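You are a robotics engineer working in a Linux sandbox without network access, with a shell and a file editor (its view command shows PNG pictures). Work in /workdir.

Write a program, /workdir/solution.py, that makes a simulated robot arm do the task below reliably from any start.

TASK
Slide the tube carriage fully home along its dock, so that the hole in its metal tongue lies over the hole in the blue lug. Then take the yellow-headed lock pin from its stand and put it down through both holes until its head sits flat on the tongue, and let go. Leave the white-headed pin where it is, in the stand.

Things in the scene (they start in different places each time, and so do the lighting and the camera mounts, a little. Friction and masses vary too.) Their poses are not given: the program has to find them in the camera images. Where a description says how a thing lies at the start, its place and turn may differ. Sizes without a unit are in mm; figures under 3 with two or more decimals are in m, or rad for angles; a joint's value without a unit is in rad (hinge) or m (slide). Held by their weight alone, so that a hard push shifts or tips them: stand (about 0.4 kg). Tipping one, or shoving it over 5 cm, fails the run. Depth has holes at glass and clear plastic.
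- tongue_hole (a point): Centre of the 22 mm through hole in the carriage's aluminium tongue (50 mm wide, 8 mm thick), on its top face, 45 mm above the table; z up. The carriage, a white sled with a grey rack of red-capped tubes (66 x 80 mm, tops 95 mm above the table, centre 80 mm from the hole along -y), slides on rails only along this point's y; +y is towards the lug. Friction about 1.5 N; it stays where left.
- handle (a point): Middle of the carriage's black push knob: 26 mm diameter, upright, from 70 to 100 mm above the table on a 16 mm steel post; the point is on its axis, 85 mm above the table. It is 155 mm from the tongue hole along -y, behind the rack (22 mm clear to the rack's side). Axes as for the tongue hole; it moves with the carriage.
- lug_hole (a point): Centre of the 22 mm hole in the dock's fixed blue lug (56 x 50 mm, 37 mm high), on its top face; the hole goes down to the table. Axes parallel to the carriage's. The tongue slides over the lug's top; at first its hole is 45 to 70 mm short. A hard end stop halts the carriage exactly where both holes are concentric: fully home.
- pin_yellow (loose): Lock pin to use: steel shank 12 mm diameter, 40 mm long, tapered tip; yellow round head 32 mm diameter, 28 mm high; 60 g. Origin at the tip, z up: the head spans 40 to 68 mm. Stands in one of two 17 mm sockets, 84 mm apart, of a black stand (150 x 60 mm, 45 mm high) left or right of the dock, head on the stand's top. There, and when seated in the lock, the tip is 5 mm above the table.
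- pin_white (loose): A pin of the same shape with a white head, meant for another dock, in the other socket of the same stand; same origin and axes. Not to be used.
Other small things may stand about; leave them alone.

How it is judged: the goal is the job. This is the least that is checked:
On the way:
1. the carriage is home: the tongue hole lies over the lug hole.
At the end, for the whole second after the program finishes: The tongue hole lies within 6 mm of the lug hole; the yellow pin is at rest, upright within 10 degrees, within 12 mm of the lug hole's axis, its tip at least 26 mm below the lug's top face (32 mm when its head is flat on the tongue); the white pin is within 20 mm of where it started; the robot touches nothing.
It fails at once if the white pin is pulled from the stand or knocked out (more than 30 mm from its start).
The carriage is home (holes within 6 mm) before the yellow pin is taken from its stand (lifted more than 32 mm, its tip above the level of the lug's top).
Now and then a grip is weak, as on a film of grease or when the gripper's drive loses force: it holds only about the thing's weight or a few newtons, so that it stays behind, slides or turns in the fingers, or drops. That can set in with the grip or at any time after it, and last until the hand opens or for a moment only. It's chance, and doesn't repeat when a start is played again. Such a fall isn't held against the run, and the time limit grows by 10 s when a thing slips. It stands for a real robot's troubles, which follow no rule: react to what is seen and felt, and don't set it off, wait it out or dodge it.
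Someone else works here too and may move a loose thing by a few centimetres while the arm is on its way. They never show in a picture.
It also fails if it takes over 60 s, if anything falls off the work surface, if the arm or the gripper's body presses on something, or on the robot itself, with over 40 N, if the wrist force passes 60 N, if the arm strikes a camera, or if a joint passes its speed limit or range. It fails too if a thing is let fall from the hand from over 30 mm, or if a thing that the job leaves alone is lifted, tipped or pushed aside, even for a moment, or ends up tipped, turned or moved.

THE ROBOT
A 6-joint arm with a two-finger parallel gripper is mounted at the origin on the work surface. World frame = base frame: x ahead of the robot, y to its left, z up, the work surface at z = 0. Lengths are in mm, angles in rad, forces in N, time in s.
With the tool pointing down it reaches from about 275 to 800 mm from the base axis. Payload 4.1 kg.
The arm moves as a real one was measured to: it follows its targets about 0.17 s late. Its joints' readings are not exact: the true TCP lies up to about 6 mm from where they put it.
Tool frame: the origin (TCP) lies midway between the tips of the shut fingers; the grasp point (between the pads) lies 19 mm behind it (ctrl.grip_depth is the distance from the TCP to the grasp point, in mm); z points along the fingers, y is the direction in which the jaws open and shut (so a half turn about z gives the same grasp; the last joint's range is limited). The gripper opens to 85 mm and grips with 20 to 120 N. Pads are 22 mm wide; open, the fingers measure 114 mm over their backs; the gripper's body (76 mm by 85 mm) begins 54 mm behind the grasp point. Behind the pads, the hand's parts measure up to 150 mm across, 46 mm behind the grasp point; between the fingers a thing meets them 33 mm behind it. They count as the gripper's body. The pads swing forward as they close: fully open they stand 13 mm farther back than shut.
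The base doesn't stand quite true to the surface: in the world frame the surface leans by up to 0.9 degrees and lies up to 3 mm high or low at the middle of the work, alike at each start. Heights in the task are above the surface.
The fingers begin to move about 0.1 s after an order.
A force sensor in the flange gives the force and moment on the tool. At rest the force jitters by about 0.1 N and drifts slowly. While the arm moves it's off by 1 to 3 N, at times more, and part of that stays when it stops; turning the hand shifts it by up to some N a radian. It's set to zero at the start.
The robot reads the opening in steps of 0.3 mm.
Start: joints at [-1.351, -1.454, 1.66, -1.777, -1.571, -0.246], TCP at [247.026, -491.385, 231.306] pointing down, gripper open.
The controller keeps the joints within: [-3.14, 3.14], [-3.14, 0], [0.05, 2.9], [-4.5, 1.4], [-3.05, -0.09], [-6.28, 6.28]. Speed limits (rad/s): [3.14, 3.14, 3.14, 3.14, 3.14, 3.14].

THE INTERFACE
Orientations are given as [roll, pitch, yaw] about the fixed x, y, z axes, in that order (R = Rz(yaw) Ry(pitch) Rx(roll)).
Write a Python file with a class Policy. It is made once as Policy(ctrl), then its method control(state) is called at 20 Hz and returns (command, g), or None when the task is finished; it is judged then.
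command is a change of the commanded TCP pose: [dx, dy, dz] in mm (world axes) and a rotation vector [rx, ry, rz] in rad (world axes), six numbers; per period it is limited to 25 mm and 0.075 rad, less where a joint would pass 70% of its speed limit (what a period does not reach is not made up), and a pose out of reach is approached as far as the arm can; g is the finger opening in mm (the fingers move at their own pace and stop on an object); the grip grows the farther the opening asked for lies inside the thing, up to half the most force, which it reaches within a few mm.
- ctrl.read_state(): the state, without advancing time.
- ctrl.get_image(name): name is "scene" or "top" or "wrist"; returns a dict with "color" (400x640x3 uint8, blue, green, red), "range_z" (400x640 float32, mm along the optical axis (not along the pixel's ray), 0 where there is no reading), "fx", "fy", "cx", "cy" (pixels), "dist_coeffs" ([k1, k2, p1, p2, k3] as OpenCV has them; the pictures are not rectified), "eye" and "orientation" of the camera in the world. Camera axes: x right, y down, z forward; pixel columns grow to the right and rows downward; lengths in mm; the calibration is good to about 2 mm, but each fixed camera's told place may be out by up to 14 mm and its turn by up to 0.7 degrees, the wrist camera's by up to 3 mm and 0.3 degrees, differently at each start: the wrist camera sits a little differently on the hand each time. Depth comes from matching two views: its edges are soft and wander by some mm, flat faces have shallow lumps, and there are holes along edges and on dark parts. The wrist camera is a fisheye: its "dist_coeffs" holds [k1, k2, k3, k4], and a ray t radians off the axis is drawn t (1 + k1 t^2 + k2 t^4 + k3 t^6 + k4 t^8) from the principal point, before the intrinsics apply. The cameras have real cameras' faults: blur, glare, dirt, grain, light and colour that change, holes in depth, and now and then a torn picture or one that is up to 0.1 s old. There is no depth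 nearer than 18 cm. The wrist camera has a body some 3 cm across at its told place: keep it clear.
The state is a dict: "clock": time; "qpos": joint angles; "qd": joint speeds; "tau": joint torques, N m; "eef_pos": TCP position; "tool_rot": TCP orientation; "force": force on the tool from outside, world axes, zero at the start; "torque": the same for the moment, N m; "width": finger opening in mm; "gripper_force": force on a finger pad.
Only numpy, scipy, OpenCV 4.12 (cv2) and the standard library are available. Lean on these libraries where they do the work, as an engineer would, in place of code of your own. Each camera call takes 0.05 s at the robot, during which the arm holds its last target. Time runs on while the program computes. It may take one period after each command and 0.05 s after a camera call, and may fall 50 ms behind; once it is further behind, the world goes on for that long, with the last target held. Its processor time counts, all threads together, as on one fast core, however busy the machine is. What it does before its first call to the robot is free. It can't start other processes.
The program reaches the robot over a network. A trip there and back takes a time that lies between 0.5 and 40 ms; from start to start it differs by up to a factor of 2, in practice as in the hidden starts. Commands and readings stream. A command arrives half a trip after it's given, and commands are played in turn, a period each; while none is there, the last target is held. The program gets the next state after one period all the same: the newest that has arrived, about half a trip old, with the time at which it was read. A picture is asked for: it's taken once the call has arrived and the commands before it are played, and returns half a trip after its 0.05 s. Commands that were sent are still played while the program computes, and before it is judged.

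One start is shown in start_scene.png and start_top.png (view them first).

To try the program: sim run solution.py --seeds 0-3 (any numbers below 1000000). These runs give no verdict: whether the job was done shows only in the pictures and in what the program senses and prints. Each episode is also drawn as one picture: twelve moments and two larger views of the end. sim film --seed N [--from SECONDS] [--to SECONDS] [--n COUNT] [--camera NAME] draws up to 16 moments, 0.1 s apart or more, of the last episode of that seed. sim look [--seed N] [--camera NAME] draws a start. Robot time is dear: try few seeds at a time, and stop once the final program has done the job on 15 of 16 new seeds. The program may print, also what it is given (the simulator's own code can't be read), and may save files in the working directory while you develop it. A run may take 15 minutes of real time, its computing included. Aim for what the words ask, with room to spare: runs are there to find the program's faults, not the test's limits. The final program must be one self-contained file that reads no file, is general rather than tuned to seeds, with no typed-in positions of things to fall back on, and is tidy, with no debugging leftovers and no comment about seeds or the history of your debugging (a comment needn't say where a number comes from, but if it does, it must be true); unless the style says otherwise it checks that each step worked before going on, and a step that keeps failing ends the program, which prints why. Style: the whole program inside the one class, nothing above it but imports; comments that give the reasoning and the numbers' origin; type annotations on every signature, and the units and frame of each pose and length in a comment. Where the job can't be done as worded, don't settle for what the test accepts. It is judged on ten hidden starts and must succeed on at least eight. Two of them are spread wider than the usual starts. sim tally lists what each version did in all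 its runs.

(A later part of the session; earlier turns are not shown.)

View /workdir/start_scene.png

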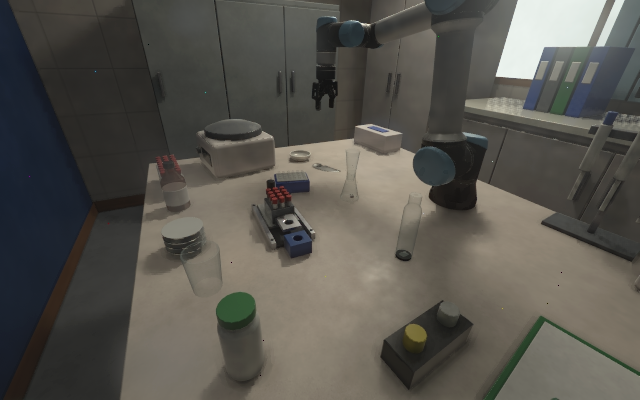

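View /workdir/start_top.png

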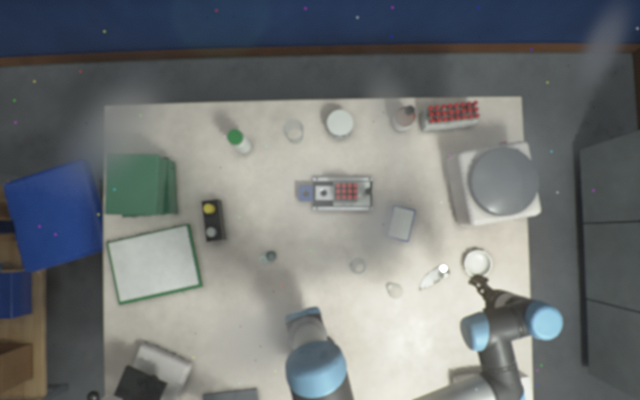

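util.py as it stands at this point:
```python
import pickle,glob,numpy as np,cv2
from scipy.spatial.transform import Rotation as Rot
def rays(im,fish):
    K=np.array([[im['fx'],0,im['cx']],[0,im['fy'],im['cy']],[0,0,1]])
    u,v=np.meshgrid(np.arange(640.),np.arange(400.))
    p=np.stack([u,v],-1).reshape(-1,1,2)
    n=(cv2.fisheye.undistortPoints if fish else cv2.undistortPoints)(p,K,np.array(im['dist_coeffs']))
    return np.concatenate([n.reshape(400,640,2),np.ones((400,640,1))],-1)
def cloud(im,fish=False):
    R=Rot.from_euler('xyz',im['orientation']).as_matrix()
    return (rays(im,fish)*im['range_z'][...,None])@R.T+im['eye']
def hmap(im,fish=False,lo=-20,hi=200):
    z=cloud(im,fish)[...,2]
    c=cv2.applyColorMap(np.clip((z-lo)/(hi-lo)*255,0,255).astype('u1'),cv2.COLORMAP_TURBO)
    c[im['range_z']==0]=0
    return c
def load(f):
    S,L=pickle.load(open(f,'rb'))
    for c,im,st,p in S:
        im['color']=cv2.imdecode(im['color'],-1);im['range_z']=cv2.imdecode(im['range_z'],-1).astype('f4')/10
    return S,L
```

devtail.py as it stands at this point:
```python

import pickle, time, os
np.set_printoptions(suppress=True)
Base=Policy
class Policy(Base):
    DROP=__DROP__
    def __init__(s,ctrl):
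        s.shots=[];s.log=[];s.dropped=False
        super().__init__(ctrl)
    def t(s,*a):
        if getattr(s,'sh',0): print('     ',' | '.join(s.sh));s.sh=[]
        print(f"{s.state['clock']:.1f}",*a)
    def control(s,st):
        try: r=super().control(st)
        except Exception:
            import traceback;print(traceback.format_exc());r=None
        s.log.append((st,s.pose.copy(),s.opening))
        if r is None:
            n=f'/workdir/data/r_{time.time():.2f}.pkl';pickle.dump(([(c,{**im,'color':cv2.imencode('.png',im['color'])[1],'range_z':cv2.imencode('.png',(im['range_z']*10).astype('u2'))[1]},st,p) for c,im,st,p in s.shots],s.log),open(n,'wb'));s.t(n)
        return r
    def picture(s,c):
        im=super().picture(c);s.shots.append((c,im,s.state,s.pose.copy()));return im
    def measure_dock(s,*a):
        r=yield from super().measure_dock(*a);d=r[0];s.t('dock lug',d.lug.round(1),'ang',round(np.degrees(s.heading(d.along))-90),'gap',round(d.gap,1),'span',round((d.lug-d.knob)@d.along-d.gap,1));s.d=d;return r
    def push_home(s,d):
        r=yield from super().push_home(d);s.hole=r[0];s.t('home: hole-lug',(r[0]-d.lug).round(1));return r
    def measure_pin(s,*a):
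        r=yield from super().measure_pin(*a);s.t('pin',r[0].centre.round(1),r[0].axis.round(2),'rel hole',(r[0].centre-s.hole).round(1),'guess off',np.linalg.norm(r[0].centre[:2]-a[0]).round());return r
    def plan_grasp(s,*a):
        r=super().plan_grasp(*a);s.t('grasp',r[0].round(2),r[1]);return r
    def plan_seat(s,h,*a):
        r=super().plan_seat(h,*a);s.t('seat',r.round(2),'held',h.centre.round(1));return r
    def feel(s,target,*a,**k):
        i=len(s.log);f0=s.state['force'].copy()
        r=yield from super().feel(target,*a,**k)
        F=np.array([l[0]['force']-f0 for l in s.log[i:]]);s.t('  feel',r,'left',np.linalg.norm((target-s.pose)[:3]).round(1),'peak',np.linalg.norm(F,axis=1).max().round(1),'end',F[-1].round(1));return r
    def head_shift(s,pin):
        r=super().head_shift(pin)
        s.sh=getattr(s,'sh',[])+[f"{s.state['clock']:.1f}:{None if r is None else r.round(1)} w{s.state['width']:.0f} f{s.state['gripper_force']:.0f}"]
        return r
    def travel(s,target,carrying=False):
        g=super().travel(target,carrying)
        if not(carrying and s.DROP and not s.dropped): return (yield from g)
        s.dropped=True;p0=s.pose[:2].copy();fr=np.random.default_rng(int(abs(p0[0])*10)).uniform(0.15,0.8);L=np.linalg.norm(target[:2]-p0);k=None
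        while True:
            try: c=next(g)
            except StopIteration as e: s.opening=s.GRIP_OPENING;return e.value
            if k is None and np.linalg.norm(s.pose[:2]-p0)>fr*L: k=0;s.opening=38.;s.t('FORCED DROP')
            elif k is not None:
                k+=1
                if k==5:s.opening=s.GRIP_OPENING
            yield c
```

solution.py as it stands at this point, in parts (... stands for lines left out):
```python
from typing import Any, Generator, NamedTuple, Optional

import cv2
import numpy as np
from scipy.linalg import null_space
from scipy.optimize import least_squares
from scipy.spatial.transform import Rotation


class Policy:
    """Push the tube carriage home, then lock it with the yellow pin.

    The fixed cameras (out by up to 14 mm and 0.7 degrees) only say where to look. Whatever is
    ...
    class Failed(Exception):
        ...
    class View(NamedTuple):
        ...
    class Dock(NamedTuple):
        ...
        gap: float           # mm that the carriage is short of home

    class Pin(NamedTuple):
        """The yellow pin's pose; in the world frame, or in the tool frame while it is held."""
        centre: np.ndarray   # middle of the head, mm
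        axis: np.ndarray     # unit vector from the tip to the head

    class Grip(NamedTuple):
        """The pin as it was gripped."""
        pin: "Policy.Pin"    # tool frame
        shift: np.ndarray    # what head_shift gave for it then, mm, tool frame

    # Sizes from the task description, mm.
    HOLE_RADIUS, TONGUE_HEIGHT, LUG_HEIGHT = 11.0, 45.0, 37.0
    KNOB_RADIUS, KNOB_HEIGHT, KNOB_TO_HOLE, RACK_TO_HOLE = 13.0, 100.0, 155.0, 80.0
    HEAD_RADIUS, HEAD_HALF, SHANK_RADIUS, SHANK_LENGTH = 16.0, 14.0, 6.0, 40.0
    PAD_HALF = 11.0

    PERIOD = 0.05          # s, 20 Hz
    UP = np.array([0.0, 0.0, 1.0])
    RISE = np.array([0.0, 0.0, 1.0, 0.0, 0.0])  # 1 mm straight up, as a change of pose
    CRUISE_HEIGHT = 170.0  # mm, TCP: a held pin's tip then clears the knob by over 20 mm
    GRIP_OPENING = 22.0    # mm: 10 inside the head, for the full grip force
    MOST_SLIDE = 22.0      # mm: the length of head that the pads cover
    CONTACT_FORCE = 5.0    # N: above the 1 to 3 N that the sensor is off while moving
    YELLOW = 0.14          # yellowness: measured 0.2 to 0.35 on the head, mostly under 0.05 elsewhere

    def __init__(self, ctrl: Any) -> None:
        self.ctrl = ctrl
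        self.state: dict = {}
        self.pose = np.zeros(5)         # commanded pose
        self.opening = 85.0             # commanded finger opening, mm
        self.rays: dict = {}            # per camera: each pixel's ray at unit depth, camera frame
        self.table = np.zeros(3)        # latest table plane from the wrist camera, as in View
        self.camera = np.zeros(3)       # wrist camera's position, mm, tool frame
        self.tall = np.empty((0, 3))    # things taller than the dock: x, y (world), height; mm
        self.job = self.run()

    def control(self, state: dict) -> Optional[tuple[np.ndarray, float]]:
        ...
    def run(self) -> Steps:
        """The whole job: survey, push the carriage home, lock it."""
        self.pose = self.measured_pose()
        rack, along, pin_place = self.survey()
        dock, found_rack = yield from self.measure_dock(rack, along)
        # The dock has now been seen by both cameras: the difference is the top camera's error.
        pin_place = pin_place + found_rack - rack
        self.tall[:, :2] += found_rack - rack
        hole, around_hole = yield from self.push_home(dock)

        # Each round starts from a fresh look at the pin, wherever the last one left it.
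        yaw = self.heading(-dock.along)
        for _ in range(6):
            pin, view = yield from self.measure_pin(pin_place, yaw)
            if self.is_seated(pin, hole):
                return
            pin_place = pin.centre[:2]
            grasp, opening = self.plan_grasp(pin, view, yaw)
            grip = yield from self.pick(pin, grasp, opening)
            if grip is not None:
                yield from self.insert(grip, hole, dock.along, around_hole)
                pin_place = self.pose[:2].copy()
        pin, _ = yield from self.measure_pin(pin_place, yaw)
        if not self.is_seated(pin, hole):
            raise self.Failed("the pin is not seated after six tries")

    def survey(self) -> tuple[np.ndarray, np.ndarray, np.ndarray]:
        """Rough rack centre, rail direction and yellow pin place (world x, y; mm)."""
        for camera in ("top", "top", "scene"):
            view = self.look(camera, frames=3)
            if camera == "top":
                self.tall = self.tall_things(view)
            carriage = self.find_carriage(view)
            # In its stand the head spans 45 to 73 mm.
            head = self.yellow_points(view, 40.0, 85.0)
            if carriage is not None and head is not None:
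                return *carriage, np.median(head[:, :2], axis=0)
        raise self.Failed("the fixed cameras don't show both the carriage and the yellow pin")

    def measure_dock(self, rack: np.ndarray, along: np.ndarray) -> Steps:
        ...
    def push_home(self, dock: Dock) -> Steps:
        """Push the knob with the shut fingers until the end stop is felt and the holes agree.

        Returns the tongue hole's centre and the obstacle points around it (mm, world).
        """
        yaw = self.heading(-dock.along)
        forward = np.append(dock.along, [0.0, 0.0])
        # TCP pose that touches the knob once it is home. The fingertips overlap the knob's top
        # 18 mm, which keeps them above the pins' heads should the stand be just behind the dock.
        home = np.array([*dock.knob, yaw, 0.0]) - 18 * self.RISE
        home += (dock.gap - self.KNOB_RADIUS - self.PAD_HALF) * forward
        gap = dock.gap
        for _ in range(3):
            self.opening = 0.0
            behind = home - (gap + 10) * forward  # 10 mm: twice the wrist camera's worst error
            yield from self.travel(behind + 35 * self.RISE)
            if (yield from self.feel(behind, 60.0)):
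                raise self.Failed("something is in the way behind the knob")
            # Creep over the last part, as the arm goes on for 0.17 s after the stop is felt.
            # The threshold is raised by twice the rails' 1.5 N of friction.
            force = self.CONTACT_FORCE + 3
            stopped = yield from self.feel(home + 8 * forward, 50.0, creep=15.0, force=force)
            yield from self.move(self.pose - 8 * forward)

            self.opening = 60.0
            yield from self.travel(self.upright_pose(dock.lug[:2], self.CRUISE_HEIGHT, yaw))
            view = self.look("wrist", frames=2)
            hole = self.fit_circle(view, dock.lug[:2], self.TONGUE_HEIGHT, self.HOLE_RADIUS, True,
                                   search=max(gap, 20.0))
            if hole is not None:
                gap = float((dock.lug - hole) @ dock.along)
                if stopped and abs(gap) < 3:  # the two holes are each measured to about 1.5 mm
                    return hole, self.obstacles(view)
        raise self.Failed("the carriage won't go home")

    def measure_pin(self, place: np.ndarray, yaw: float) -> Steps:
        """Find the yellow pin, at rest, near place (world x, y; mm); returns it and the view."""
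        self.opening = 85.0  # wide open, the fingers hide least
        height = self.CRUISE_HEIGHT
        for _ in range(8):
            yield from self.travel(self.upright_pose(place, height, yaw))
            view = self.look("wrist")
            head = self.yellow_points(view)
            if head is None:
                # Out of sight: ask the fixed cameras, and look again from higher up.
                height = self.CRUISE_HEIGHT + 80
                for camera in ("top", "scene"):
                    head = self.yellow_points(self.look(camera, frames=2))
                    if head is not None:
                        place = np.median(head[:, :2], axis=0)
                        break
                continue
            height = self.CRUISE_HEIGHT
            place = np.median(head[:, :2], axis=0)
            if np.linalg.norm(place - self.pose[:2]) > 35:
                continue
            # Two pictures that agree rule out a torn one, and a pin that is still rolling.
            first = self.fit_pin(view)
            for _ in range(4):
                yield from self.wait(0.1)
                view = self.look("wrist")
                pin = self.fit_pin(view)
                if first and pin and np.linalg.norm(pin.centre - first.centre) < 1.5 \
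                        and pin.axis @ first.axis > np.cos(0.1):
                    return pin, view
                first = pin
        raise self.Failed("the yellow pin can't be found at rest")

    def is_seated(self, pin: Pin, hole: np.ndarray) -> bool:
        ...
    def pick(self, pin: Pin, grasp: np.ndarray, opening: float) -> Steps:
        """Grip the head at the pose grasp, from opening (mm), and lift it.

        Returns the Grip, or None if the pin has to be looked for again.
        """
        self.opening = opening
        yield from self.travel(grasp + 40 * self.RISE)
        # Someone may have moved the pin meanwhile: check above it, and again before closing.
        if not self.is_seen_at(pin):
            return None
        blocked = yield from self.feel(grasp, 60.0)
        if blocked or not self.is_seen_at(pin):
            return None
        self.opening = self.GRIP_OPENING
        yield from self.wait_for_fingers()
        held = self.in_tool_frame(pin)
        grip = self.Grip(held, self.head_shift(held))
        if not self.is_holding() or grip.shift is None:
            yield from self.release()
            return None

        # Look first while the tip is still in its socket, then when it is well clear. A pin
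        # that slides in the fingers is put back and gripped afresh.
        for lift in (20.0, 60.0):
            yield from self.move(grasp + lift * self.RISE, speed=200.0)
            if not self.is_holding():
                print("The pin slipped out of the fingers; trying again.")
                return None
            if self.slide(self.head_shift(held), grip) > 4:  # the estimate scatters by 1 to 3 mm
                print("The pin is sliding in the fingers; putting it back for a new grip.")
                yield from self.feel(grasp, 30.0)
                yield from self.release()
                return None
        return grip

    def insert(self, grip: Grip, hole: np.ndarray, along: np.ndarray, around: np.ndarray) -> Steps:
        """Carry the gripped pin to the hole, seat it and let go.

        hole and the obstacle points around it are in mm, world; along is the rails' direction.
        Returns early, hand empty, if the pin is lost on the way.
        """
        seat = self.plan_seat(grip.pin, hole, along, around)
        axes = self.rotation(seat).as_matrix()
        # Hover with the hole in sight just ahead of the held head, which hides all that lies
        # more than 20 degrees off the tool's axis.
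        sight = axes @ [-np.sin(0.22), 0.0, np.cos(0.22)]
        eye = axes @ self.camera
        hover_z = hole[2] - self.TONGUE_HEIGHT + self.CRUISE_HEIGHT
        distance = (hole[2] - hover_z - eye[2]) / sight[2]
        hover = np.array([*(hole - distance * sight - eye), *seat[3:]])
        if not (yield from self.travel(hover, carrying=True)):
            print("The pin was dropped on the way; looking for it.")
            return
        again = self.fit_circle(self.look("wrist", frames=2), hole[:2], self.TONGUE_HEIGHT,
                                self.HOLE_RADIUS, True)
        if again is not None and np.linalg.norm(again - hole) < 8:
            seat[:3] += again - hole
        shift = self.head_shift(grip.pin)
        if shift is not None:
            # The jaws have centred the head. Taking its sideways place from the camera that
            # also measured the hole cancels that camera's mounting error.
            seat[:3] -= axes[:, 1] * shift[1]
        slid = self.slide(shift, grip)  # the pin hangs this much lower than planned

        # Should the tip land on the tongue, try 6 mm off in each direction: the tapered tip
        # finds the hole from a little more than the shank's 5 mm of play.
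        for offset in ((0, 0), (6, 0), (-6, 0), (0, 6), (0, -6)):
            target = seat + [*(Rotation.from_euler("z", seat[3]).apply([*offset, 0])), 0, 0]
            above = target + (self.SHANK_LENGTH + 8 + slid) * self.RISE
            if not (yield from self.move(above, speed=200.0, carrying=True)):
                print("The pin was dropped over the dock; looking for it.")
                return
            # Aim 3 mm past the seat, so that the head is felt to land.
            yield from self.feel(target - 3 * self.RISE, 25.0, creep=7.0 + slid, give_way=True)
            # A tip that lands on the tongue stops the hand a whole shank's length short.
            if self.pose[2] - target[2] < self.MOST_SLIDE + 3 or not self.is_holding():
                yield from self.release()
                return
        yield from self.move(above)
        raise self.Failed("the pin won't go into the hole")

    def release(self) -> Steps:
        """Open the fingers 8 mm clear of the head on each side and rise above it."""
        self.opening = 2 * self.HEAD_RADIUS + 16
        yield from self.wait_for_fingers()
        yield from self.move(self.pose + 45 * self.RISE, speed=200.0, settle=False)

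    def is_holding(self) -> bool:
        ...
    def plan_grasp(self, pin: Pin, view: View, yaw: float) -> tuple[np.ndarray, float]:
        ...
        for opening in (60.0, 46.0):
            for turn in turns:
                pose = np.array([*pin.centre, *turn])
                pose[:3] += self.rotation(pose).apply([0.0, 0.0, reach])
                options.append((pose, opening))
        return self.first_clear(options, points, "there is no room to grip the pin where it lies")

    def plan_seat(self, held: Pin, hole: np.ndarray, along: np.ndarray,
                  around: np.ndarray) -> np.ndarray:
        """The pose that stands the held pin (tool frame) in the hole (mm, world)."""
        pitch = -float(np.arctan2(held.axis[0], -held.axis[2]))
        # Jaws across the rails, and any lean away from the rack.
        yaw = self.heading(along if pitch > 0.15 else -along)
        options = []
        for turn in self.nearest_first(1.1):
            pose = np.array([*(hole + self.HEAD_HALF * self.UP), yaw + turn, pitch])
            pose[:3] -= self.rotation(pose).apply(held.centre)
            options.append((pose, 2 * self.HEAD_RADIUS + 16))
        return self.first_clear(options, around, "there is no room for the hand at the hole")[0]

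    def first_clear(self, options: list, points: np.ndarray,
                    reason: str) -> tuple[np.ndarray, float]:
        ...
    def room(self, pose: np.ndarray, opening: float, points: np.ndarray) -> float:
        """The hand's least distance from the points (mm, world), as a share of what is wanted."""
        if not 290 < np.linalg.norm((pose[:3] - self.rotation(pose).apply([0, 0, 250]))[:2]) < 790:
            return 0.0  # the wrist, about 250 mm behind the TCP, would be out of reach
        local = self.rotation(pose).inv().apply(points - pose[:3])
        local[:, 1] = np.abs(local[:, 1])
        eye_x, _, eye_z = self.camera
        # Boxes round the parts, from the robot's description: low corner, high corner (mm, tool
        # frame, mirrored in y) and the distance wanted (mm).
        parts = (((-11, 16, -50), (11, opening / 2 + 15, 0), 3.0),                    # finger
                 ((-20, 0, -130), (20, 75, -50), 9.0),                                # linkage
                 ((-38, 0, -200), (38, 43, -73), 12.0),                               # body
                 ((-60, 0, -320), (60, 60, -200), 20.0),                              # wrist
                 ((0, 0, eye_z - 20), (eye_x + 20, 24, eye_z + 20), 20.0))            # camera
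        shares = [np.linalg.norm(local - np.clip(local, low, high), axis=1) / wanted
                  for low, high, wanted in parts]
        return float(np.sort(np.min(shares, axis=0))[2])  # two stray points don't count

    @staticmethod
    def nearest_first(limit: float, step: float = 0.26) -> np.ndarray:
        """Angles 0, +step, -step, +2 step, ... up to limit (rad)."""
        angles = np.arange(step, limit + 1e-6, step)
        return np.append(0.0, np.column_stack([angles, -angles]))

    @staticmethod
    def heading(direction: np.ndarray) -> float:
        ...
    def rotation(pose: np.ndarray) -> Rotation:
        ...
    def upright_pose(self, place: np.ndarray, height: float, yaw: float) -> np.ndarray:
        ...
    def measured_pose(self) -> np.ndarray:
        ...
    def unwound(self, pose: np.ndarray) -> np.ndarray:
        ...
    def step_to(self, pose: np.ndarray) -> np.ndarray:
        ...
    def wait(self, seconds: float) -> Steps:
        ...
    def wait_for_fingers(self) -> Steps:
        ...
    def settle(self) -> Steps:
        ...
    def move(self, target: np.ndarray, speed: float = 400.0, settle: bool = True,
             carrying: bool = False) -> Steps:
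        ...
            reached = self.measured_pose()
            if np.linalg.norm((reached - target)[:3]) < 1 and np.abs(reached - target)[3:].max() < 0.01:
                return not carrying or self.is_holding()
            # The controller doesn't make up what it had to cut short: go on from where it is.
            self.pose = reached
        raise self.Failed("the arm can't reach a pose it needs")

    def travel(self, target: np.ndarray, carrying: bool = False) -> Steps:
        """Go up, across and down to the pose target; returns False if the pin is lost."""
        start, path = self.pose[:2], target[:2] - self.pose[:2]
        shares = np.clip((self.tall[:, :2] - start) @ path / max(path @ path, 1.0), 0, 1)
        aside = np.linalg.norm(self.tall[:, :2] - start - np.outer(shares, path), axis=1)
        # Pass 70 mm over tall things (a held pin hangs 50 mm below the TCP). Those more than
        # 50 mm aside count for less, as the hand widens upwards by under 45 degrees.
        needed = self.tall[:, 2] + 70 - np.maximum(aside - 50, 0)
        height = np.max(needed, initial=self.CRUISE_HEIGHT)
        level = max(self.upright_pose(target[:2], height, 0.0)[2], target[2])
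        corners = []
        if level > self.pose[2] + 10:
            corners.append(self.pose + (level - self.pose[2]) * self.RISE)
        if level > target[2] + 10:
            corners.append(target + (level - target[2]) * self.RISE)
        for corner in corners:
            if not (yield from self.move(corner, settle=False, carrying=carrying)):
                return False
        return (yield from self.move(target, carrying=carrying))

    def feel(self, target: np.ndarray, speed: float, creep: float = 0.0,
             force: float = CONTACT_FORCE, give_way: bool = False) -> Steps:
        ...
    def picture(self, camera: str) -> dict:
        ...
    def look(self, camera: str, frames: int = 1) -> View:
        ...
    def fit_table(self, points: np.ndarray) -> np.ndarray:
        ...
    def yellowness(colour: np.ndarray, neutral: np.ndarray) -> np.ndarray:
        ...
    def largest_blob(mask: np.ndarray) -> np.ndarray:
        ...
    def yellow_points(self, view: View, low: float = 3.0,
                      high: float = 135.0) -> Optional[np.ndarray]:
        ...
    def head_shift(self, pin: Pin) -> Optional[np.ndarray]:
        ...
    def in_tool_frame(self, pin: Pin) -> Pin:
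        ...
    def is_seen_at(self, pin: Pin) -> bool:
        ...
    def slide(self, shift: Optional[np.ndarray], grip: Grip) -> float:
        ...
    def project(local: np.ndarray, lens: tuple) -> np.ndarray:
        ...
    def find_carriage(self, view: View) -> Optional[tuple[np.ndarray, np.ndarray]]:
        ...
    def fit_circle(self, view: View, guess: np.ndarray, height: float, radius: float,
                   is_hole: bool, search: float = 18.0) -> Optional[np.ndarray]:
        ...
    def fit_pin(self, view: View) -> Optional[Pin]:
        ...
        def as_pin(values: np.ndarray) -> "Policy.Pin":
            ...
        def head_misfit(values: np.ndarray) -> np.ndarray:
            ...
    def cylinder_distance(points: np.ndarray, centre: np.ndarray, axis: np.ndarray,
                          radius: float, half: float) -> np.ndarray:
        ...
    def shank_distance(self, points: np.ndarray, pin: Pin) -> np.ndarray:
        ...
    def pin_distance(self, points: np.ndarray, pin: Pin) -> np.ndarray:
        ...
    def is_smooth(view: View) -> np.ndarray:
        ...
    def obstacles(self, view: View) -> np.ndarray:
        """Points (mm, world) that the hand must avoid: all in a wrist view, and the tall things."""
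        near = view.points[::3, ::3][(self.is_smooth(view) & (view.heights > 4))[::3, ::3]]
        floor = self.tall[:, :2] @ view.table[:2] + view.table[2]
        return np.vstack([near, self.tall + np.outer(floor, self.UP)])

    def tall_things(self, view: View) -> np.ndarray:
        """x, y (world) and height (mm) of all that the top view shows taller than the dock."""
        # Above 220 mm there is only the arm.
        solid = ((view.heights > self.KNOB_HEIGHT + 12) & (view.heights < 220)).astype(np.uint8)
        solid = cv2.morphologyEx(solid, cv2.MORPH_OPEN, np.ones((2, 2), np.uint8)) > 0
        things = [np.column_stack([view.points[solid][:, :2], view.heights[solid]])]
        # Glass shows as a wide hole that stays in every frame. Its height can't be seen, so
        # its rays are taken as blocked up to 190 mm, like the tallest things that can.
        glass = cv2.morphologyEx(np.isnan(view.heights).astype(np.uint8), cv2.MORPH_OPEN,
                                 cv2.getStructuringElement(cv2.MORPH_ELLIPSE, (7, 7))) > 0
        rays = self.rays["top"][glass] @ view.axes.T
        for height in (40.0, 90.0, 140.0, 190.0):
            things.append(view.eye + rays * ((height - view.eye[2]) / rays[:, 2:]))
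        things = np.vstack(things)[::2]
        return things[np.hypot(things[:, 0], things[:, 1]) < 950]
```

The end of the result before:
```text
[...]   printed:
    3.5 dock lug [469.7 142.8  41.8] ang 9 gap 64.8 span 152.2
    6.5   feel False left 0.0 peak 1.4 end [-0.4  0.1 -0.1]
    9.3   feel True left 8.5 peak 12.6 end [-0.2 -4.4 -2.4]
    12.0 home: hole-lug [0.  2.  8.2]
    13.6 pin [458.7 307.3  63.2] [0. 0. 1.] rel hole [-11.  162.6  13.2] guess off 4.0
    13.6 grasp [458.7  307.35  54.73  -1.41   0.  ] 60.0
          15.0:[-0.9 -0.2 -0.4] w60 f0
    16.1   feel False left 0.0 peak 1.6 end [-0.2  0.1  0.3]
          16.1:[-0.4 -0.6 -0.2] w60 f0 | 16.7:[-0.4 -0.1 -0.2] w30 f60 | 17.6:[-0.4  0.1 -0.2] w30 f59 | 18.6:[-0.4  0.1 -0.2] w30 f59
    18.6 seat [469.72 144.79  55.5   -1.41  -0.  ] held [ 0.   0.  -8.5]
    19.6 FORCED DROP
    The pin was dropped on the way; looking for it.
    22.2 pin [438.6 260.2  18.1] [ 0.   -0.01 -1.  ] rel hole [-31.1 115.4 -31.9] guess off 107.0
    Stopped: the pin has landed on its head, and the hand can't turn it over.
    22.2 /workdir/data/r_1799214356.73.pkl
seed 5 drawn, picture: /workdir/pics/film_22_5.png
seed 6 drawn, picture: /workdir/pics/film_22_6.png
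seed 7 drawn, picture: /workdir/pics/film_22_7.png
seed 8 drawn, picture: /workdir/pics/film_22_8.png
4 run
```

```bash
cd /workdir; cat > t6.py <<'E'
from util import *
import sys
R=[]
for f in sys.argv[1:]:
    S,L=load(f);im=[s[1] for s in S if s[0]=='wrist'][-1]
    R.append(np.vstack([im['color'],hmap(im,True,-10,110)]))
cv2.imwrite('pics/a.png',np.hstack(R))
E
python3 t6.py data/r_1799214378.77.pkl data/r_1799214356.21.pkl data/r_1799214357.64.pkl data/r_1799214356.73.pkl; python3 -c "
from util import *
S,L=load('data/r_1799214378.77.pkl')
for st,p,o in L:
    if 19.5<st['clock']<20.5 or 22.4<st['clock']<23.3: print(round(st['clock'],2),st['eef_pos'].round(1),p[2].round(1),st['force'].round(1),round(st['width'],1),round(st['gripper_force']))
"
```

View /workdir/pics/a.png

View /workdir/pics/film_22_5.png

```text
19.52 [496.5 219.9  73.7] 75.0 [ 3.1 -0.2 -0.7] 30.3 59
19.63 [496.5 219.9  73.8] 78.5 [ 3.2 -0.6 -0.5] 30.3 59
19.68 [496.5 219.9  73.9] 83.8 [ 3.1 -0.2 -0.6] 30.3 59
19.73 [496.4 219.9  74.4] 90.4 [ 3.2 -0.2 -0.2] 30.3 59
19.78 [496.4 219.9  76.1] 97.3 [ 3.3 -0.2 -1.4] 30.3 59
19.83 [496.4 219.9  79.1] 103.8 [ 1.9 -0.6 -1.6] 30.3 59
19.88 [496.4 219.9  83.4] 109.2 [ 2.4 -0.3 -1.7] 30.3 59
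19.93 [496.5 219.9  88.8] 112.6 [ 3.  -1.  -0.8] 30.3 59
19.98 [496.6 219.9  94.7] 113.8 [ 2.5 -0.8 -0.8] 30.3 59
20.03 [496.7 220.  100.4] 113.8 [ 2.4 -1.1 -0. ] 30.3 59
20.08 [496.8 220.  105.2] 113.8 [ 2.  -0.8  0. ] 30.3 59
20.13 [496.8 220.  108.8] 113.8 [2.8 0.1 0.4] 30.3 59
20.18 [496.7 220.  111. ] 113.8 [ 2.4 -0.3  0.1] 30.9 31
20.23 [496.7 220.  112.3] 113.8 [ 2.4 -0.6 -0.6] 31.5 7
20.28 [496.6 220.  113. ] 113.8 [ 2.  -0.9 -0.7] 31.8 4
20.33 [496.6 219.9 113.3] 113.8 [ 2.  -0.6 -0.6] 31.8 4
20.38 [496.6 219.9 113.5] 113.8 [ 2.1 -0.7 -0.9] 29.6 62
20.43 [496.5 219.9 113.7] 113.8 [ 2.1 -0.8 -0.9] 29.6 62
20.48 [496.6 219.9 113.7] 113.8 [ 2.4 -0.3 -0.7] 29.6 62
22.45 [496.6 219.9  65.1] 58.3 [ 2.6 -0.3  0.1] 29.6 62
22.5 [496.6 219.9  63.6] 56.8 [ 2.2 -0.8  0.1] 29.6 62
22.55 [496.6 219.9  62.1] 55.3 [ 2.4 -0.9 -0.3] 29.6 62
22.6 [496.6 219.9  60.6] 54.1 [ 2.7 -0.3  0.6] 29.6 62
22.65 [496.6 219.9  59.1] 53.8 [3.4 0.  0.6] 29.6 62
22.7 [497.2 220.   58.4] 58.4 [-5.5 -1.2 31.8] 29.6 65
22.75 [497.9 220.2  58.2] 58.4 [-9.1 -2.1 46. ] 29.6 67
22.8 [498.2 220.3  58.3] 58.4 [-7.7 -1.7 40.6] 29.6 66
22.85 [498.  220.3  58.6] 58.4 [ 3.3  1.  17.5] 29.6 64
22.9 [497.8 220.2  58.7] 58.4 [ 4.5  0.4 10.3] 29.6 63
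22.95 [497.5 220.1  58.8] 58.4 [4.1 0.2 7.7] 29.6 63
23.0 [497.3 220.1  58.8] 58.4 [3.9 0.1 6. ] 29.6 63
23.05 [497.2 220.   58.9] 58.4 [ 3.6 -0.1  5.5] 29.6 63
23.1 [497.1 220.   58.9] 58.4 [ 3.8 -0.1  4.7] 29.6 63
23.15 [497.1 220.   58.9] 58.4 [ 3.6 -0.3  4.8] 29.6 63
23.2 [497.1 220.   58.9] 58.4 [ 3.5 -0.3  4.5] 29.6 63
23.25 [497.  220.   58.9] 58.4 [ 3.9 -0.4  4.9] 29.6 63
```

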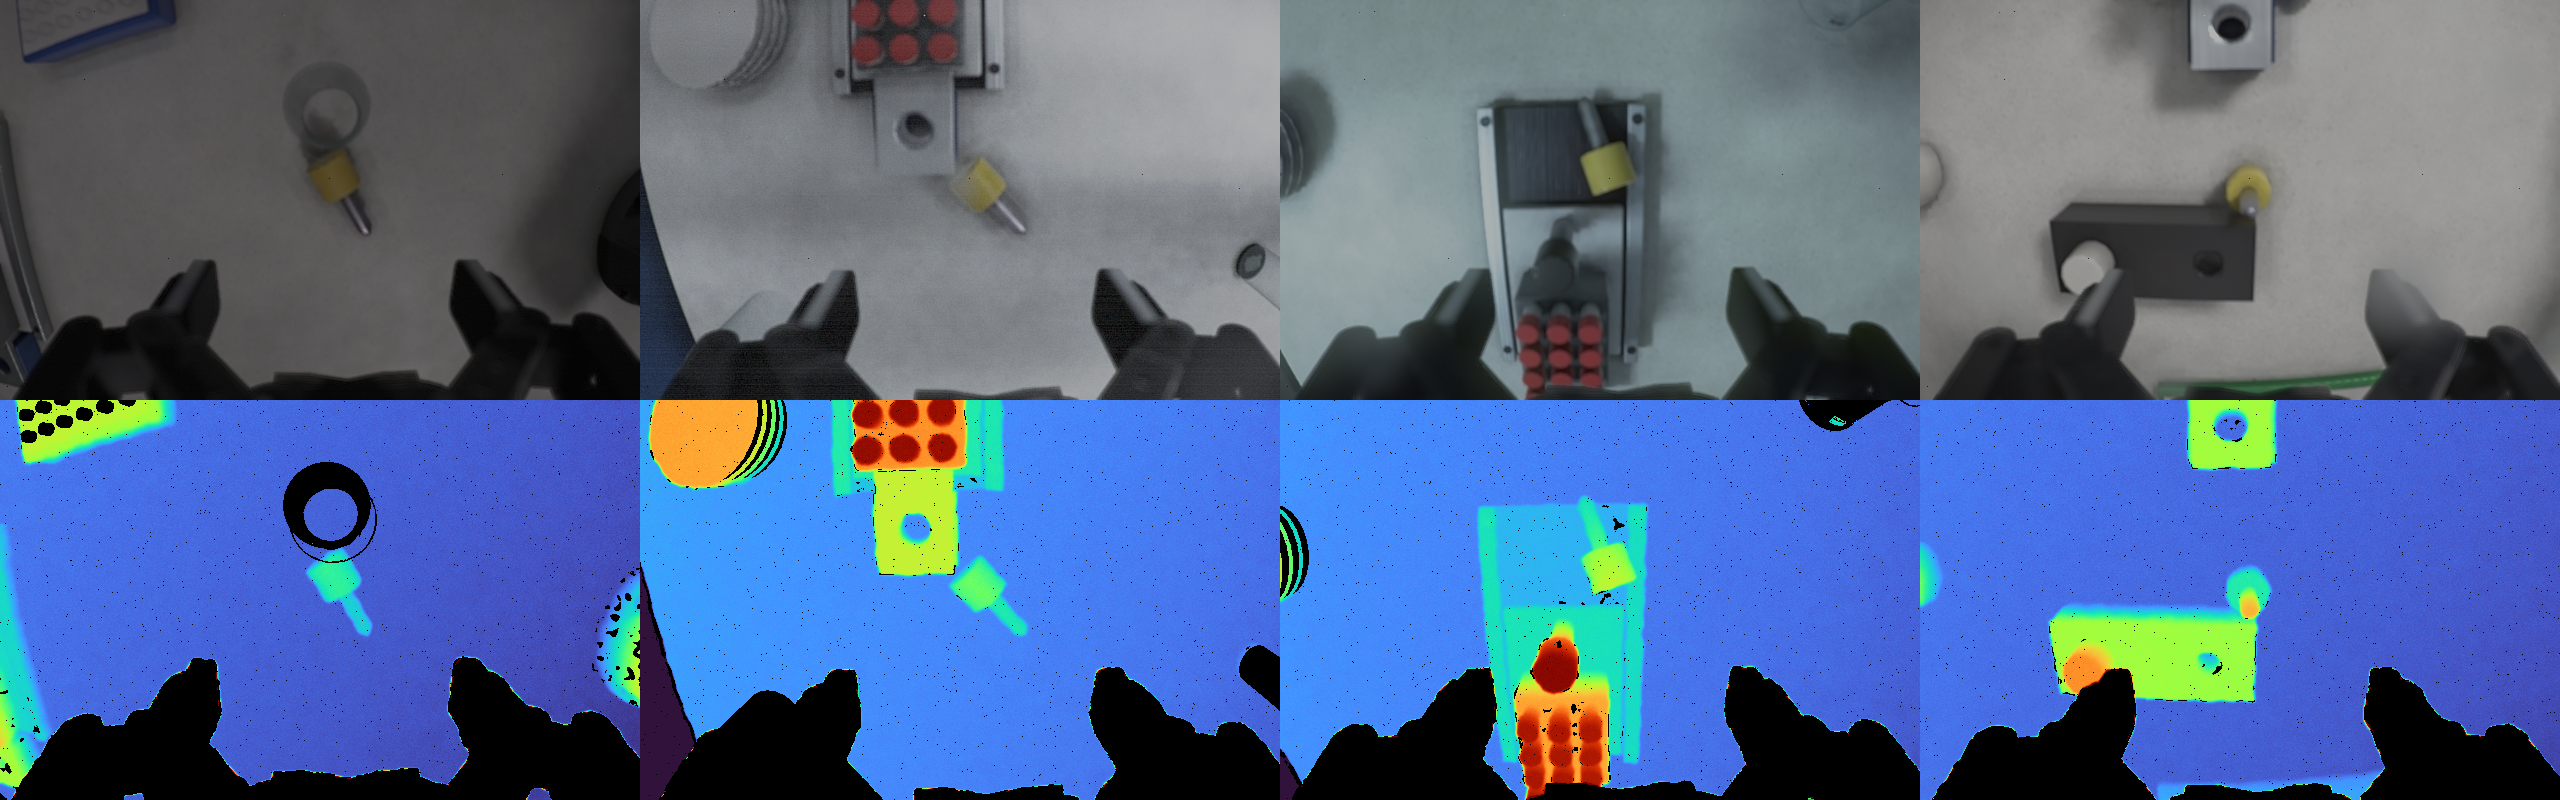

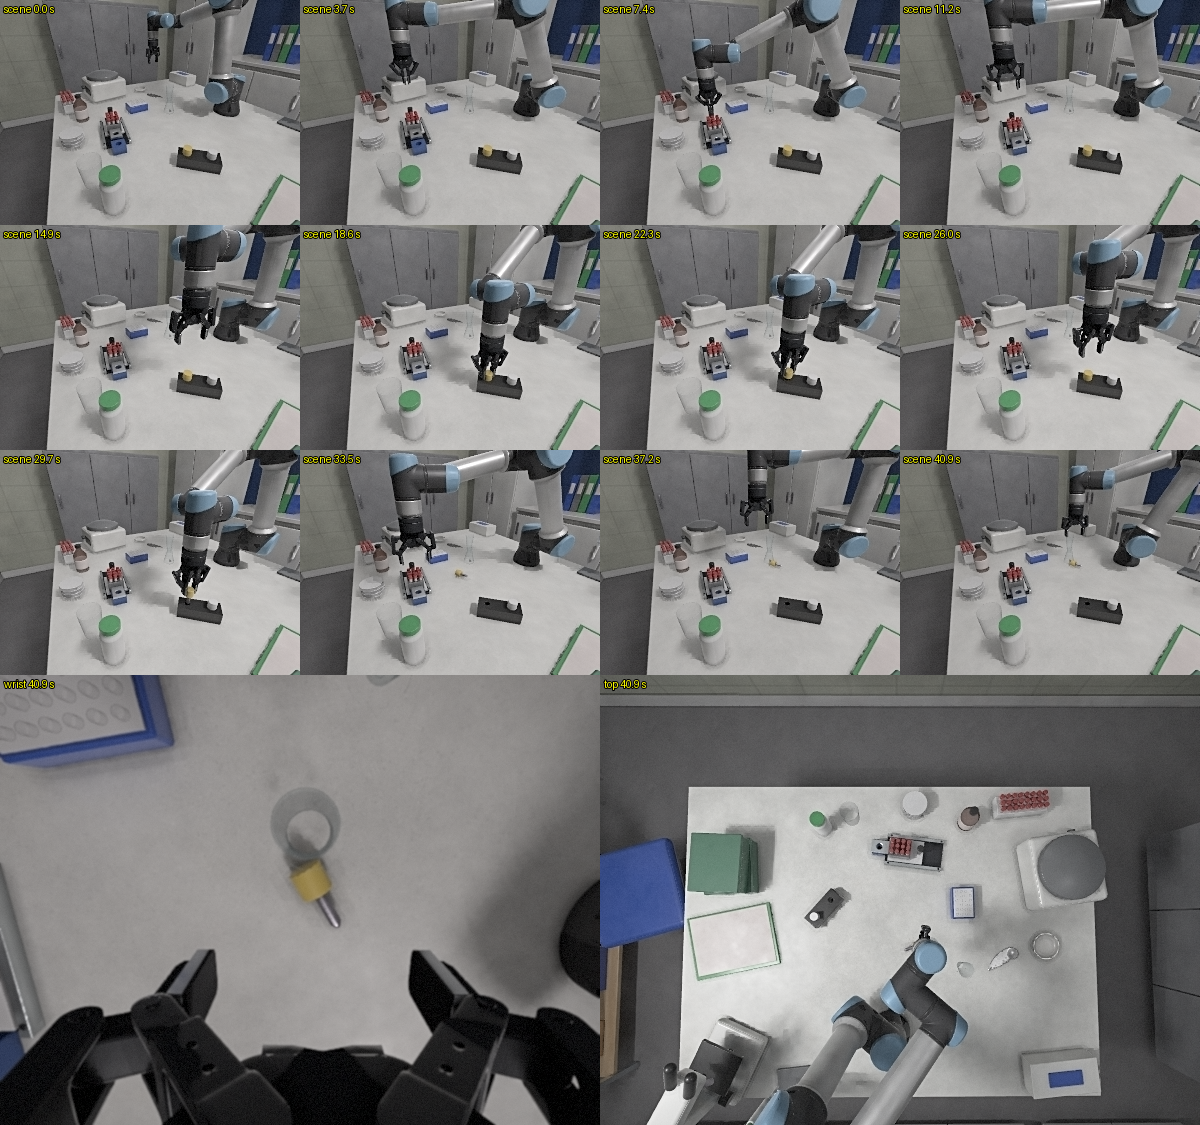

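```bash
cd /workdir; python3 - <<'E'
s=open('solution.py').read()
def rep(a,b):
    global s
    assert s.count(a)==1,a
    s=s.replace(a,b)
def between(a,b,new):
    global s
    i=s.index(a);j=s.index(b,i);s=s[:i]+new+s[j:]
rep("from scipy.spatial.transform","from scipy.spatial import KDTree\nfrom scipy.spatial.transform")
rep('''    class Grip(NamedTuple):''','''    class Grasp(NamedTuple):
        """A way to take the pin."""
        pose: np.ndarray
        opening: float       # mm, to come in with
        diameter: float      # mm, of the part between the pads
        direct: bool         # whether the pin can go into the hole without a change of grip

    class Grip(NamedTuple):''')
rep("    GRIP_OPENING = 22.0    # mm: 10 inside the head, for the full grip force\n","    MOST_PITCH = 0.95      # rad: the hand's body and camera then still clear the table by 20 mm\n")
rep("        self.tall = np.empty((0, 3))    # things taller than the dock: x, y (world), height; mm\n",
"        self.clutter = np.empty((0, 3))  # all that the top camera shows: x, y (world), height; mm\n        self.diameter = 0.0             # mm, of the part of the pin being gripped\n")
rep("self.tall[:, :2] += found_rack - rack","self.clutter[:, :2] += found_rack - rack")
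rep("self.tall = self.tall_things(view)","self.clutter = self.map_clutter(view)")
between("            pin_place = pin.centre[:2]\n","        pin, _ = yield",'''            pin_place = pin.centre[:2]
            grasp = self.plan_grasp(pin, view, yaw)
            grip = yield from self.pick(pin, grasp)
            if grip is None:
                continue
            if grasp.direct:
                yield from self.insert(grip, hole, dock.along, around_hole)
            else:
                yield from self.lay_down(grip, view, yaw)
            pin_place = self.pose[:2].copy()
''')
rep('''            if (yield from self.feel(behind, 60.0)):''','''            if (yield from self.feel(behind, 35.0)):''')
rep("home + 8 * forward, 50.0, creep=15.0","home + 8 * forward, 35.0, creep=15.0")
rep('''            yield from self.travel(self.upright_pose(place, height, yaw))
            view = self.look("wrist")
            head''','''            clear = self.clear_height(place, place, 30.0)
            yield from self.travel(self.upright_pose(place, max(height, clear), yaw))
            view = self.look("wrist")
            head''')
between("    def pick(","    def insert(",'''    def pick(self, pin: Pin, grasp: Grasp) -> Steps:
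        """Grip the pin (world) and lift it; returns the Grip, or None if it must be sought again."""
        self.opening, self.diameter = grasp.opening, grasp.diameter
        yield from self.travel(grasp.pose + 35 * self.RISE)
        # Someone may have moved the pin meanwhile: check above it, and again before closing.
        if not self.is_seen_at(pin):
            print("The pin is not where it was; looking again.")
            return None
        blocked = yield from self.feel(grasp.pose, 30.0)
        if blocked or not self.is_seen_at(pin):
            print("The fingers are not round the pin; looking again.")
            yield from self.move(self.pose + 45 * self.RISE, speed=200.0, settle=False)
            return None
        self.opening = grasp.diameter - 10  # far enough inside for the full grip force, 60 N
        yield from self.wait_for_fingers()
        held = self.in_tool_frame(pin)
        grip = self.Grip(held, self.head_shift(held))
        if not self.is_holding() or grip.shift is None:
            print("The grip missed; trying again.")
            yield from self.release()
            return None

        # Look first while the tip is still in its socket, then when it is well clear. A pin
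        # that slides, or a grip that has lost its force, is put back and gripped afresh.
        for lift in (20.0, 55.0):
            yield from self.move(grasp.pose + lift * self.RISE, speed=200.0)
            if not self.is_holding():
                print("The pin slipped out of the fingers; trying again.")
                return None
            slid = self.slide(self.head_shift(held), grip)  # scatters by 1 to 3 mm
            if slid > 4 or self.state["gripper_force"] < 20:
                print("The grip is weak; putting the pin back for a new one.")
                if (yield from self.lower(grasp.pose, slid)):
                    yield from self.release()
                    return None
                print("The pin won't go back; going on with this grip.")
                yield from self.move(self.pose + 15 * self.RISE, speed=200.0)
                break
        return grip

    def lower(self, target: np.ndarray, slid: float) -> Steps:
        """Lower the pin, which has slid by slid mm, to the pose target until it is felt to land.

        Returns whether it is down and may be let go.
        """
        # Aim 3 mm past the target. The arm is so stiff that a hard contact peaks at about 1.5 N
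        # per mm/s: 18 mm/s keeps a surprise under 30 N, and the expected one is met creeping.
        yield from self.feel(target - 3 * self.RISE, 18.0, creep=6.0 + slid, give_way=True)
        # A tip that misses its hole stops the hand a whole shank's length short.
        return self.pose[2] - target[2] < self.MOST_SLIDE + 3 or not self.is_holding()

''')
rep("above = target + (self.SHANK_LENGTH + 8 + slid)","above = target + (self.SHANK_LENGTH + 7 + slid)")
between("            # Aim 3 mm past the seat","                yield from self.release()\n                return\n        yield from self.move(above)",'''            if (yield from self.lower(target, slid)):
''')
between("    def release(","    def plan_seat(",'''    def lay_down(self, grip: Grip, view: View, yaw: float) -> Steps:
        """Lay a pin that fell awkwardly on a free patch of table, to be taken from there."""
        print("The pin lies awkwardly; moving it to a free place.")
        rest = self.plan_rest(grip.pin, view, yaw)
        if (yield from self.travel(rest + 25 * self.RISE, carrying=True)):
            yield from self.lower(rest, 3.0)
            yield from self.release()

    def release(self) -> Steps:
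        """Open the fingers 8 mm clear of the pin on each side and rise above it."""
        self.opening = self.diameter + 16
        yield from self.wait_for_fingers()
        yield from self.move(self.pose + 45 * self.RISE, speed=200.0, settle=False)

    def is_holding(self) -> bool:
        """Whether the pin is between the pads: on it they read 2 mm under size, without it 10."""
        return bool(self.state["width"] > self.diameter - 6)

    # ------------------------------------------------------------------ planning

    def plan_grasp(self, pin: Pin, view: View, yaw: float) -> Grasp:
        """The best grasp of the pin (world) that is clear of all else, if possible near yaw."""
        points = self.obstacles(view)
        points = points[self.pin_distance(points, pin) > 5]
        grasps = self.grasps(pin, yaw)
        rooms = (self.room(grasp.pose, grasp.opening, points) for grasp in grasps)
        return grasps[self.first_clear(rooms, "there is no room to grip the pin where it lies")]

    def grasps(self, pin: Pin, yaw: float) -> list[Grasp]:
        """The grasps of a pin (world), best first: direct, little pitch, wide open, near yaw."""
        # The jaws must cross the pin's axis. Any yaw does that if it stands, on tip or head.
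        upright = pin.axis[2] > np.cos(0.15)
        if abs(pin.axis[2]) > np.cos(0.15):
            turns = self.nearest_first(np.pi, 0.26)
        else:
            turns = np.array([0.0, np.pi]) + self.heading(pin.axis) - yaw
        ranked = []
        for turn, pitch in product(turns, [0.0] if upright else self.nearest_first(0.9, 0.15)):
            axes = self.rotation(np.array([0, 0, 0, yaw + turn, pitch])).as_matrix()
            axis = axes.T @ pin.axis
            # The fingertips stop 5.5 mm above an upright head's underside. The pads' corners
            # hang lower on a leaning hand, so other grips are shallower.
            reach = axes[:, 2] * (self.HEAD_HALF - 5.5 if upright else 4.0)
            parts = [(pin.centre, self.HEAD_RADIUS)]
            if axis[0] > 0 and axis[2] > -0.05:  # by the shank, the head must be clear and in sight
                parts.append((pin.centre - 32 * pin.axis, self.SHANK_RADIUS))
            for (middle, radius), play in product(parts, (14.0, 7.0)):
                stand, lay = self.standing_pitch(axis), self.laying_pitch(axis)
                direct = radius == self.HEAD_RADIUS and abs(stand) <= self.MOST_PITCH
                later = abs(stand if direct else lay)
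                if later <= self.MOST_PITCH:
                    cost = (2 * (not direct) + max(abs(pitch), later) + 0.3 * (play < 10)
                            + 0.1 * (1 - np.cos(turn)) + 0.2 * (stand > 0.15))
                    pose = np.array([*(middle + reach), yaw + turn, pitch])
                    ranked.append((cost, self.Grasp(pose, 2 * (radius + play), 2 * radius, direct)))
        return [grasp for _, grasp in sorted(ranked, key=itemgetter(0))]

    @staticmethod
    def standing_pitch(axis: np.ndarray) -> float:
        """The hand's pitch at which a held pin with this axis (tool frame) is upright."""
        return -float(np.arctan2(axis[0], -axis[2]))

    def laying_pitch(self, axis: np.ndarray) -> float:
        """The hand's least pitch at which a held pin with this axis (tool frame) is level."""
        return self.standing_pitch(axis) % np.pi - np.pi / 2

    def plan_rest(self, held: Pin, view: View, yaw: float) -> np.ndarray:
        """A pose that lays the held pin (tool frame) where a direct grasp has room."""
        # The nearest spots, well inside the reach, with 80 mm free for the pin to roll in.
        spots = np.mgrid[0:700:25, -700:700:25].reshape(2, -1).T
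        spots = spots[np.abs(np.hypot(*spots.T) - 530) < 140]
        points = self.obstacles(view)
        taken = KDTree(np.vstack([points[:, :2], self.clutter[:, :2]]))
        spots = spots[taken.query(spots)[0] > 80]
        spots = spots[np.argsort(np.linalg.norm(spots - self.pose[:2], axis=1))[:30]]
        poses, grasps = [], []
        for spot, turn in product(spots, self.nearest_first(np.pi, np.pi / 2)):
            centre = np.array([*spot, self.table @ [*spot, 1.0] + self.HEAD_RADIUS])
            pose = np.array([*centre, self.pose[3] + turn, self.laying_pitch(held.axis)])
            pose[:3] -= self.rotation(pose).apply(held.centre)
            poses.append(pose)
            grasps.append(self.Pin(centre, self.rotation(pose).apply(held.axis)))
        rooms = (min(self.room(pose, 60.0, points), self.room(self.grasps(pin, yaw)[0].pose, 60.0, points))
                 for pose, pin in zip(poses, grasps))
        return poses[self.first_clear(rooms, "there is no free place to lay the pin down")]

''')
s=s.replace("poses, grasps = [], []","poses, pins = [], []").replace("            grasps.append(self.Pin(","            pins.append(self.Pin(").replace("zip(poses, grasps)","zip(poses, pins)")
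between("        pitch = -float(np.arctan2(held","    def room(",'''        pitch = self.standing_pitch(held.axis)
        # Jaws across the rails, and any lean away from the rack.
        yaw = self.heading(along if pitch > 0.15 else -along)
        poses = []
        for turn in self.nearest_first(1.1, 0.26):
            pose = np.array([*(hole + self.HEAD_HALF * self.UP), yaw + turn, pitch])
            pose[:3] -= self.rotation(pose).apply(held.centre)
            poses.append(pose)
        rooms = (self.room(pose, self.diameter + 16, around) for pose in poses)
        return poses[self.first_clear(rooms, "there is no room for the hand at the hole")]

    def first_clear(self, rooms: Iterable[float], reason: str) -> int:
        """Index of the first option with full room, else of the roomiest if it has a third."""
        seen = []
        for room in rooms:
            if room >= 1:
                return len(seen)
            seen.append(room)
        if max(seen, default=0) < 1 / 3:
            raise self.Failed(reason)
        return int(np.argmax(seen))

''')
rep("if not 290 < np.linalg.norm((pose[:3] - self.rotation(pose).apply([0, 0, 250]))[:2]) < 790:","if not 275 < np.linalg.norm((pose[:3] - self.rotation(pose).apply([0, 0, 250]))[:2]) < 800:")
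rep('''        # Boxes round the parts, from the robot's description: low corner, high corner (mm, tool
        # frame, mirrored in y) and the distance wanted (mm).
        parts = (((-11, 16, -50), (11, opening / 2 + 15, 0), 3.0),                    # finger
''','''        # Boxes round the parts: low corner, high corner (mm, tool frame, mirrored in y) and the
        # distance wanted (mm). The sizes are the robot description's where it gives them.
        parts = (((-11, 6, -25), (11, opening / 2 + 9, 0), 3.0),                      # fingertip
                 ((-14, 6, -50), (14, opening / 2 + 25, -25), 3.0),                   # finger
''')
rep("def nearest_first(limit: float, step: float = 0.26)","def nearest_first(limit: float, step: float)")
rep("from typing import Any, Generator, NamedTuple","from itertools import product\nfrom operator import itemgetter\nfrom typing import Any, Generator, Iterable, NamedTuple")
between("        start, path = self.pose[:2], target[:2]","        level = max(",'''        height = self.clear_height(self.pose[:2], target[:2], 70.0)  # a held pin hangs 50 mm down
''')
rep("    def travel(",'''    def clear_height(self, start: np.ndarray, end: np.ndarray, over: float) -> float:
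        """TCP height (mm) that passes over mm above all between start and end (world x, y; mm)."""
        places, path = self.clutter[:, :2] - start, end - start
        shares = np.clip(places @ path / max(path @ path, 1.0), 0, 1)
        aside = np.linalg.norm(places - np.outer(shares, path), axis=1)
        # Things more than 60 mm aside count for less: the hand widens by under 45 degrees.
        needed = self.clutter[:, 2] + over - np.maximum(aside - 60, 0)
        return float(np.max(needed, initial=self.CRUISE_HEIGHT))

    def travel(''')
between("        floor = self.tall[:, :2]","        # Glass shows",'''        tall = self.clutter[self.clutter[:, 2] > self.KNOB_HEIGHT + 12]
        floor = tall[:, :2] @ view.table[:2] + view.table[2]
        return np.vstack([near, tall + np.outer(floor, self.UP)])

    def map_clutter(self, view: View) -> np.ndarray:
        """x, y (world) and height (mm) of all in a top view that is not bare table."""
        # Below the table is its edge; above 220 mm there is only the arm.
        solid = ((np.abs(view.heights) > 6) & (view.heights < 220)).astype(np.uint8)
        solid = cv2.morphologyEx(solid, cv2.MORPH_OPEN, np.ones((2, 2), np.uint8)) > 0
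        heights = cv2.medianBlur(np.nan_to_num(view.heights).astype(np.float32), 3)
        things = [np.column_stack([view.points[solid][:, :2], heights[solid]])]
''')
rep('''        for height in (40.0, 90.0, 140.0, 190.0):
            things.append(view.eye + rays * ((height - view.eye[2]) / rays[:, 2:]))''','''        for height in (115.0, 150.0, 190.0):
            things.append(view.eye + rays * ((height - view.eye[2]) / rays[:, 2:]))''')
open('solution.py','w').write(s)
s=open('devtail.py').read()
s=s.replace("s.GRIP_OPENING","s.diameter-10").replace("s.t('grasp',r[0].round(2),r[1])","s.t('grasp',r[0].round(2),r[1:])")
open('devtail.py','w').write(s)
E
cat > t7.py <<'E'
from util import *
from solution import Policy
import sys,time
np.set_printoptions(suppress=True,precision=2)
class C:
    def get_image(s,n): return s.q.pop(0)
for f in sorted(glob.glob('data/r_*')):
    S,L=load(f);c=C();p=Policy(c);c.q=[s[1] for s in S[:5]];p.state=S[0][2]
    rack,al,pp=p.survey();p.state=S[4][2];r,a=p.find_carriage(p.look('wrist',2));p.clutter[:,:2]+=r-rack
    cam,im,st,pose=[s for s in S if s[0]=='wrist'][-1];c.q=[im];p.state=st;p.pose=pose
    v=p.look('wrist');pin=p.fit_pin(v);t=time.time();yaw=p.heading(-a)
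    print(pin,len(p.clutter))
    try:
        g=p.plan_grasp(pin,v,yaw);pts=p.obstacles(v);print('  ',g,p.room(g.pose,g.opening,pts[p.pin_distance(pts,pin)>5]),time.time()-t);p.pose=g.pose
        if not g.direct: print('   rest',p.plan_rest(p.in_tool_frame(pin),v,yaw),time.time()-t)
    except p.Failed as e: print(e,time.time()-t)
E
OMP_NUM_THREADS=1 python3 t7.py
```

```text
Pin(centre=array([636.62,  57.61,  26.2 ]), axis=array([ 0.65, -0.76,  0.06])) 16306
   Grasp(pose=array([636.62,  57.61,  22.2 ,  -0.86,   0.  ]), opening=60.0, diameter=32.0, direct=False) 1.9599853492856472 0.014254570007324219
   rest [474.85 -99.83  20.87  -0.86   0.06] 0.045201778411865234
Pin(centre=array([438.55, 260.15,  18.17]), axis=array([-0.  , -0.01, -1.  ])) 16029
   Grasp(pose=array([438.29, 263.32,  47.24,  -1.47,   0.75]), opening=40.0, diameter=12.0, direct=False) 1.4335664528402545 0.015830039978027344
   rest [ 447.03 -171.04   19.99   -1.47   -0.81] 0.02823328971862793
Pin(centre=array([525.36, -41.02,  37.43]), axis=array([-0.15,  0.95,  0.29])) 16516
   Grasp(pose=array([525.18, -39.85,  33.61,   1.73,  -0.3 ]), opening=60.0, diameter=32.0, direct=False) 0.6285923660507496 0.04334568977355957
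   rest [ 375.04 -349.99   20.2     0.16   -0.01] 0.06452822685241699
Pin(centre=array([ 321.89, -106.98,   18.96]), axis=array([ 0.41, -0.91,  0.05])) 15990
   Grasp(pose=array([ 322.37, -108.05,   15.13,    1.99,    0.3 ]), opening=60.0, diameter=32.0, direct=False) 1.0160827060135287 0.026040077209472656
   rest [  75.89 -624.6    18.54    3.56    0.25] 0.04017305374145508
```

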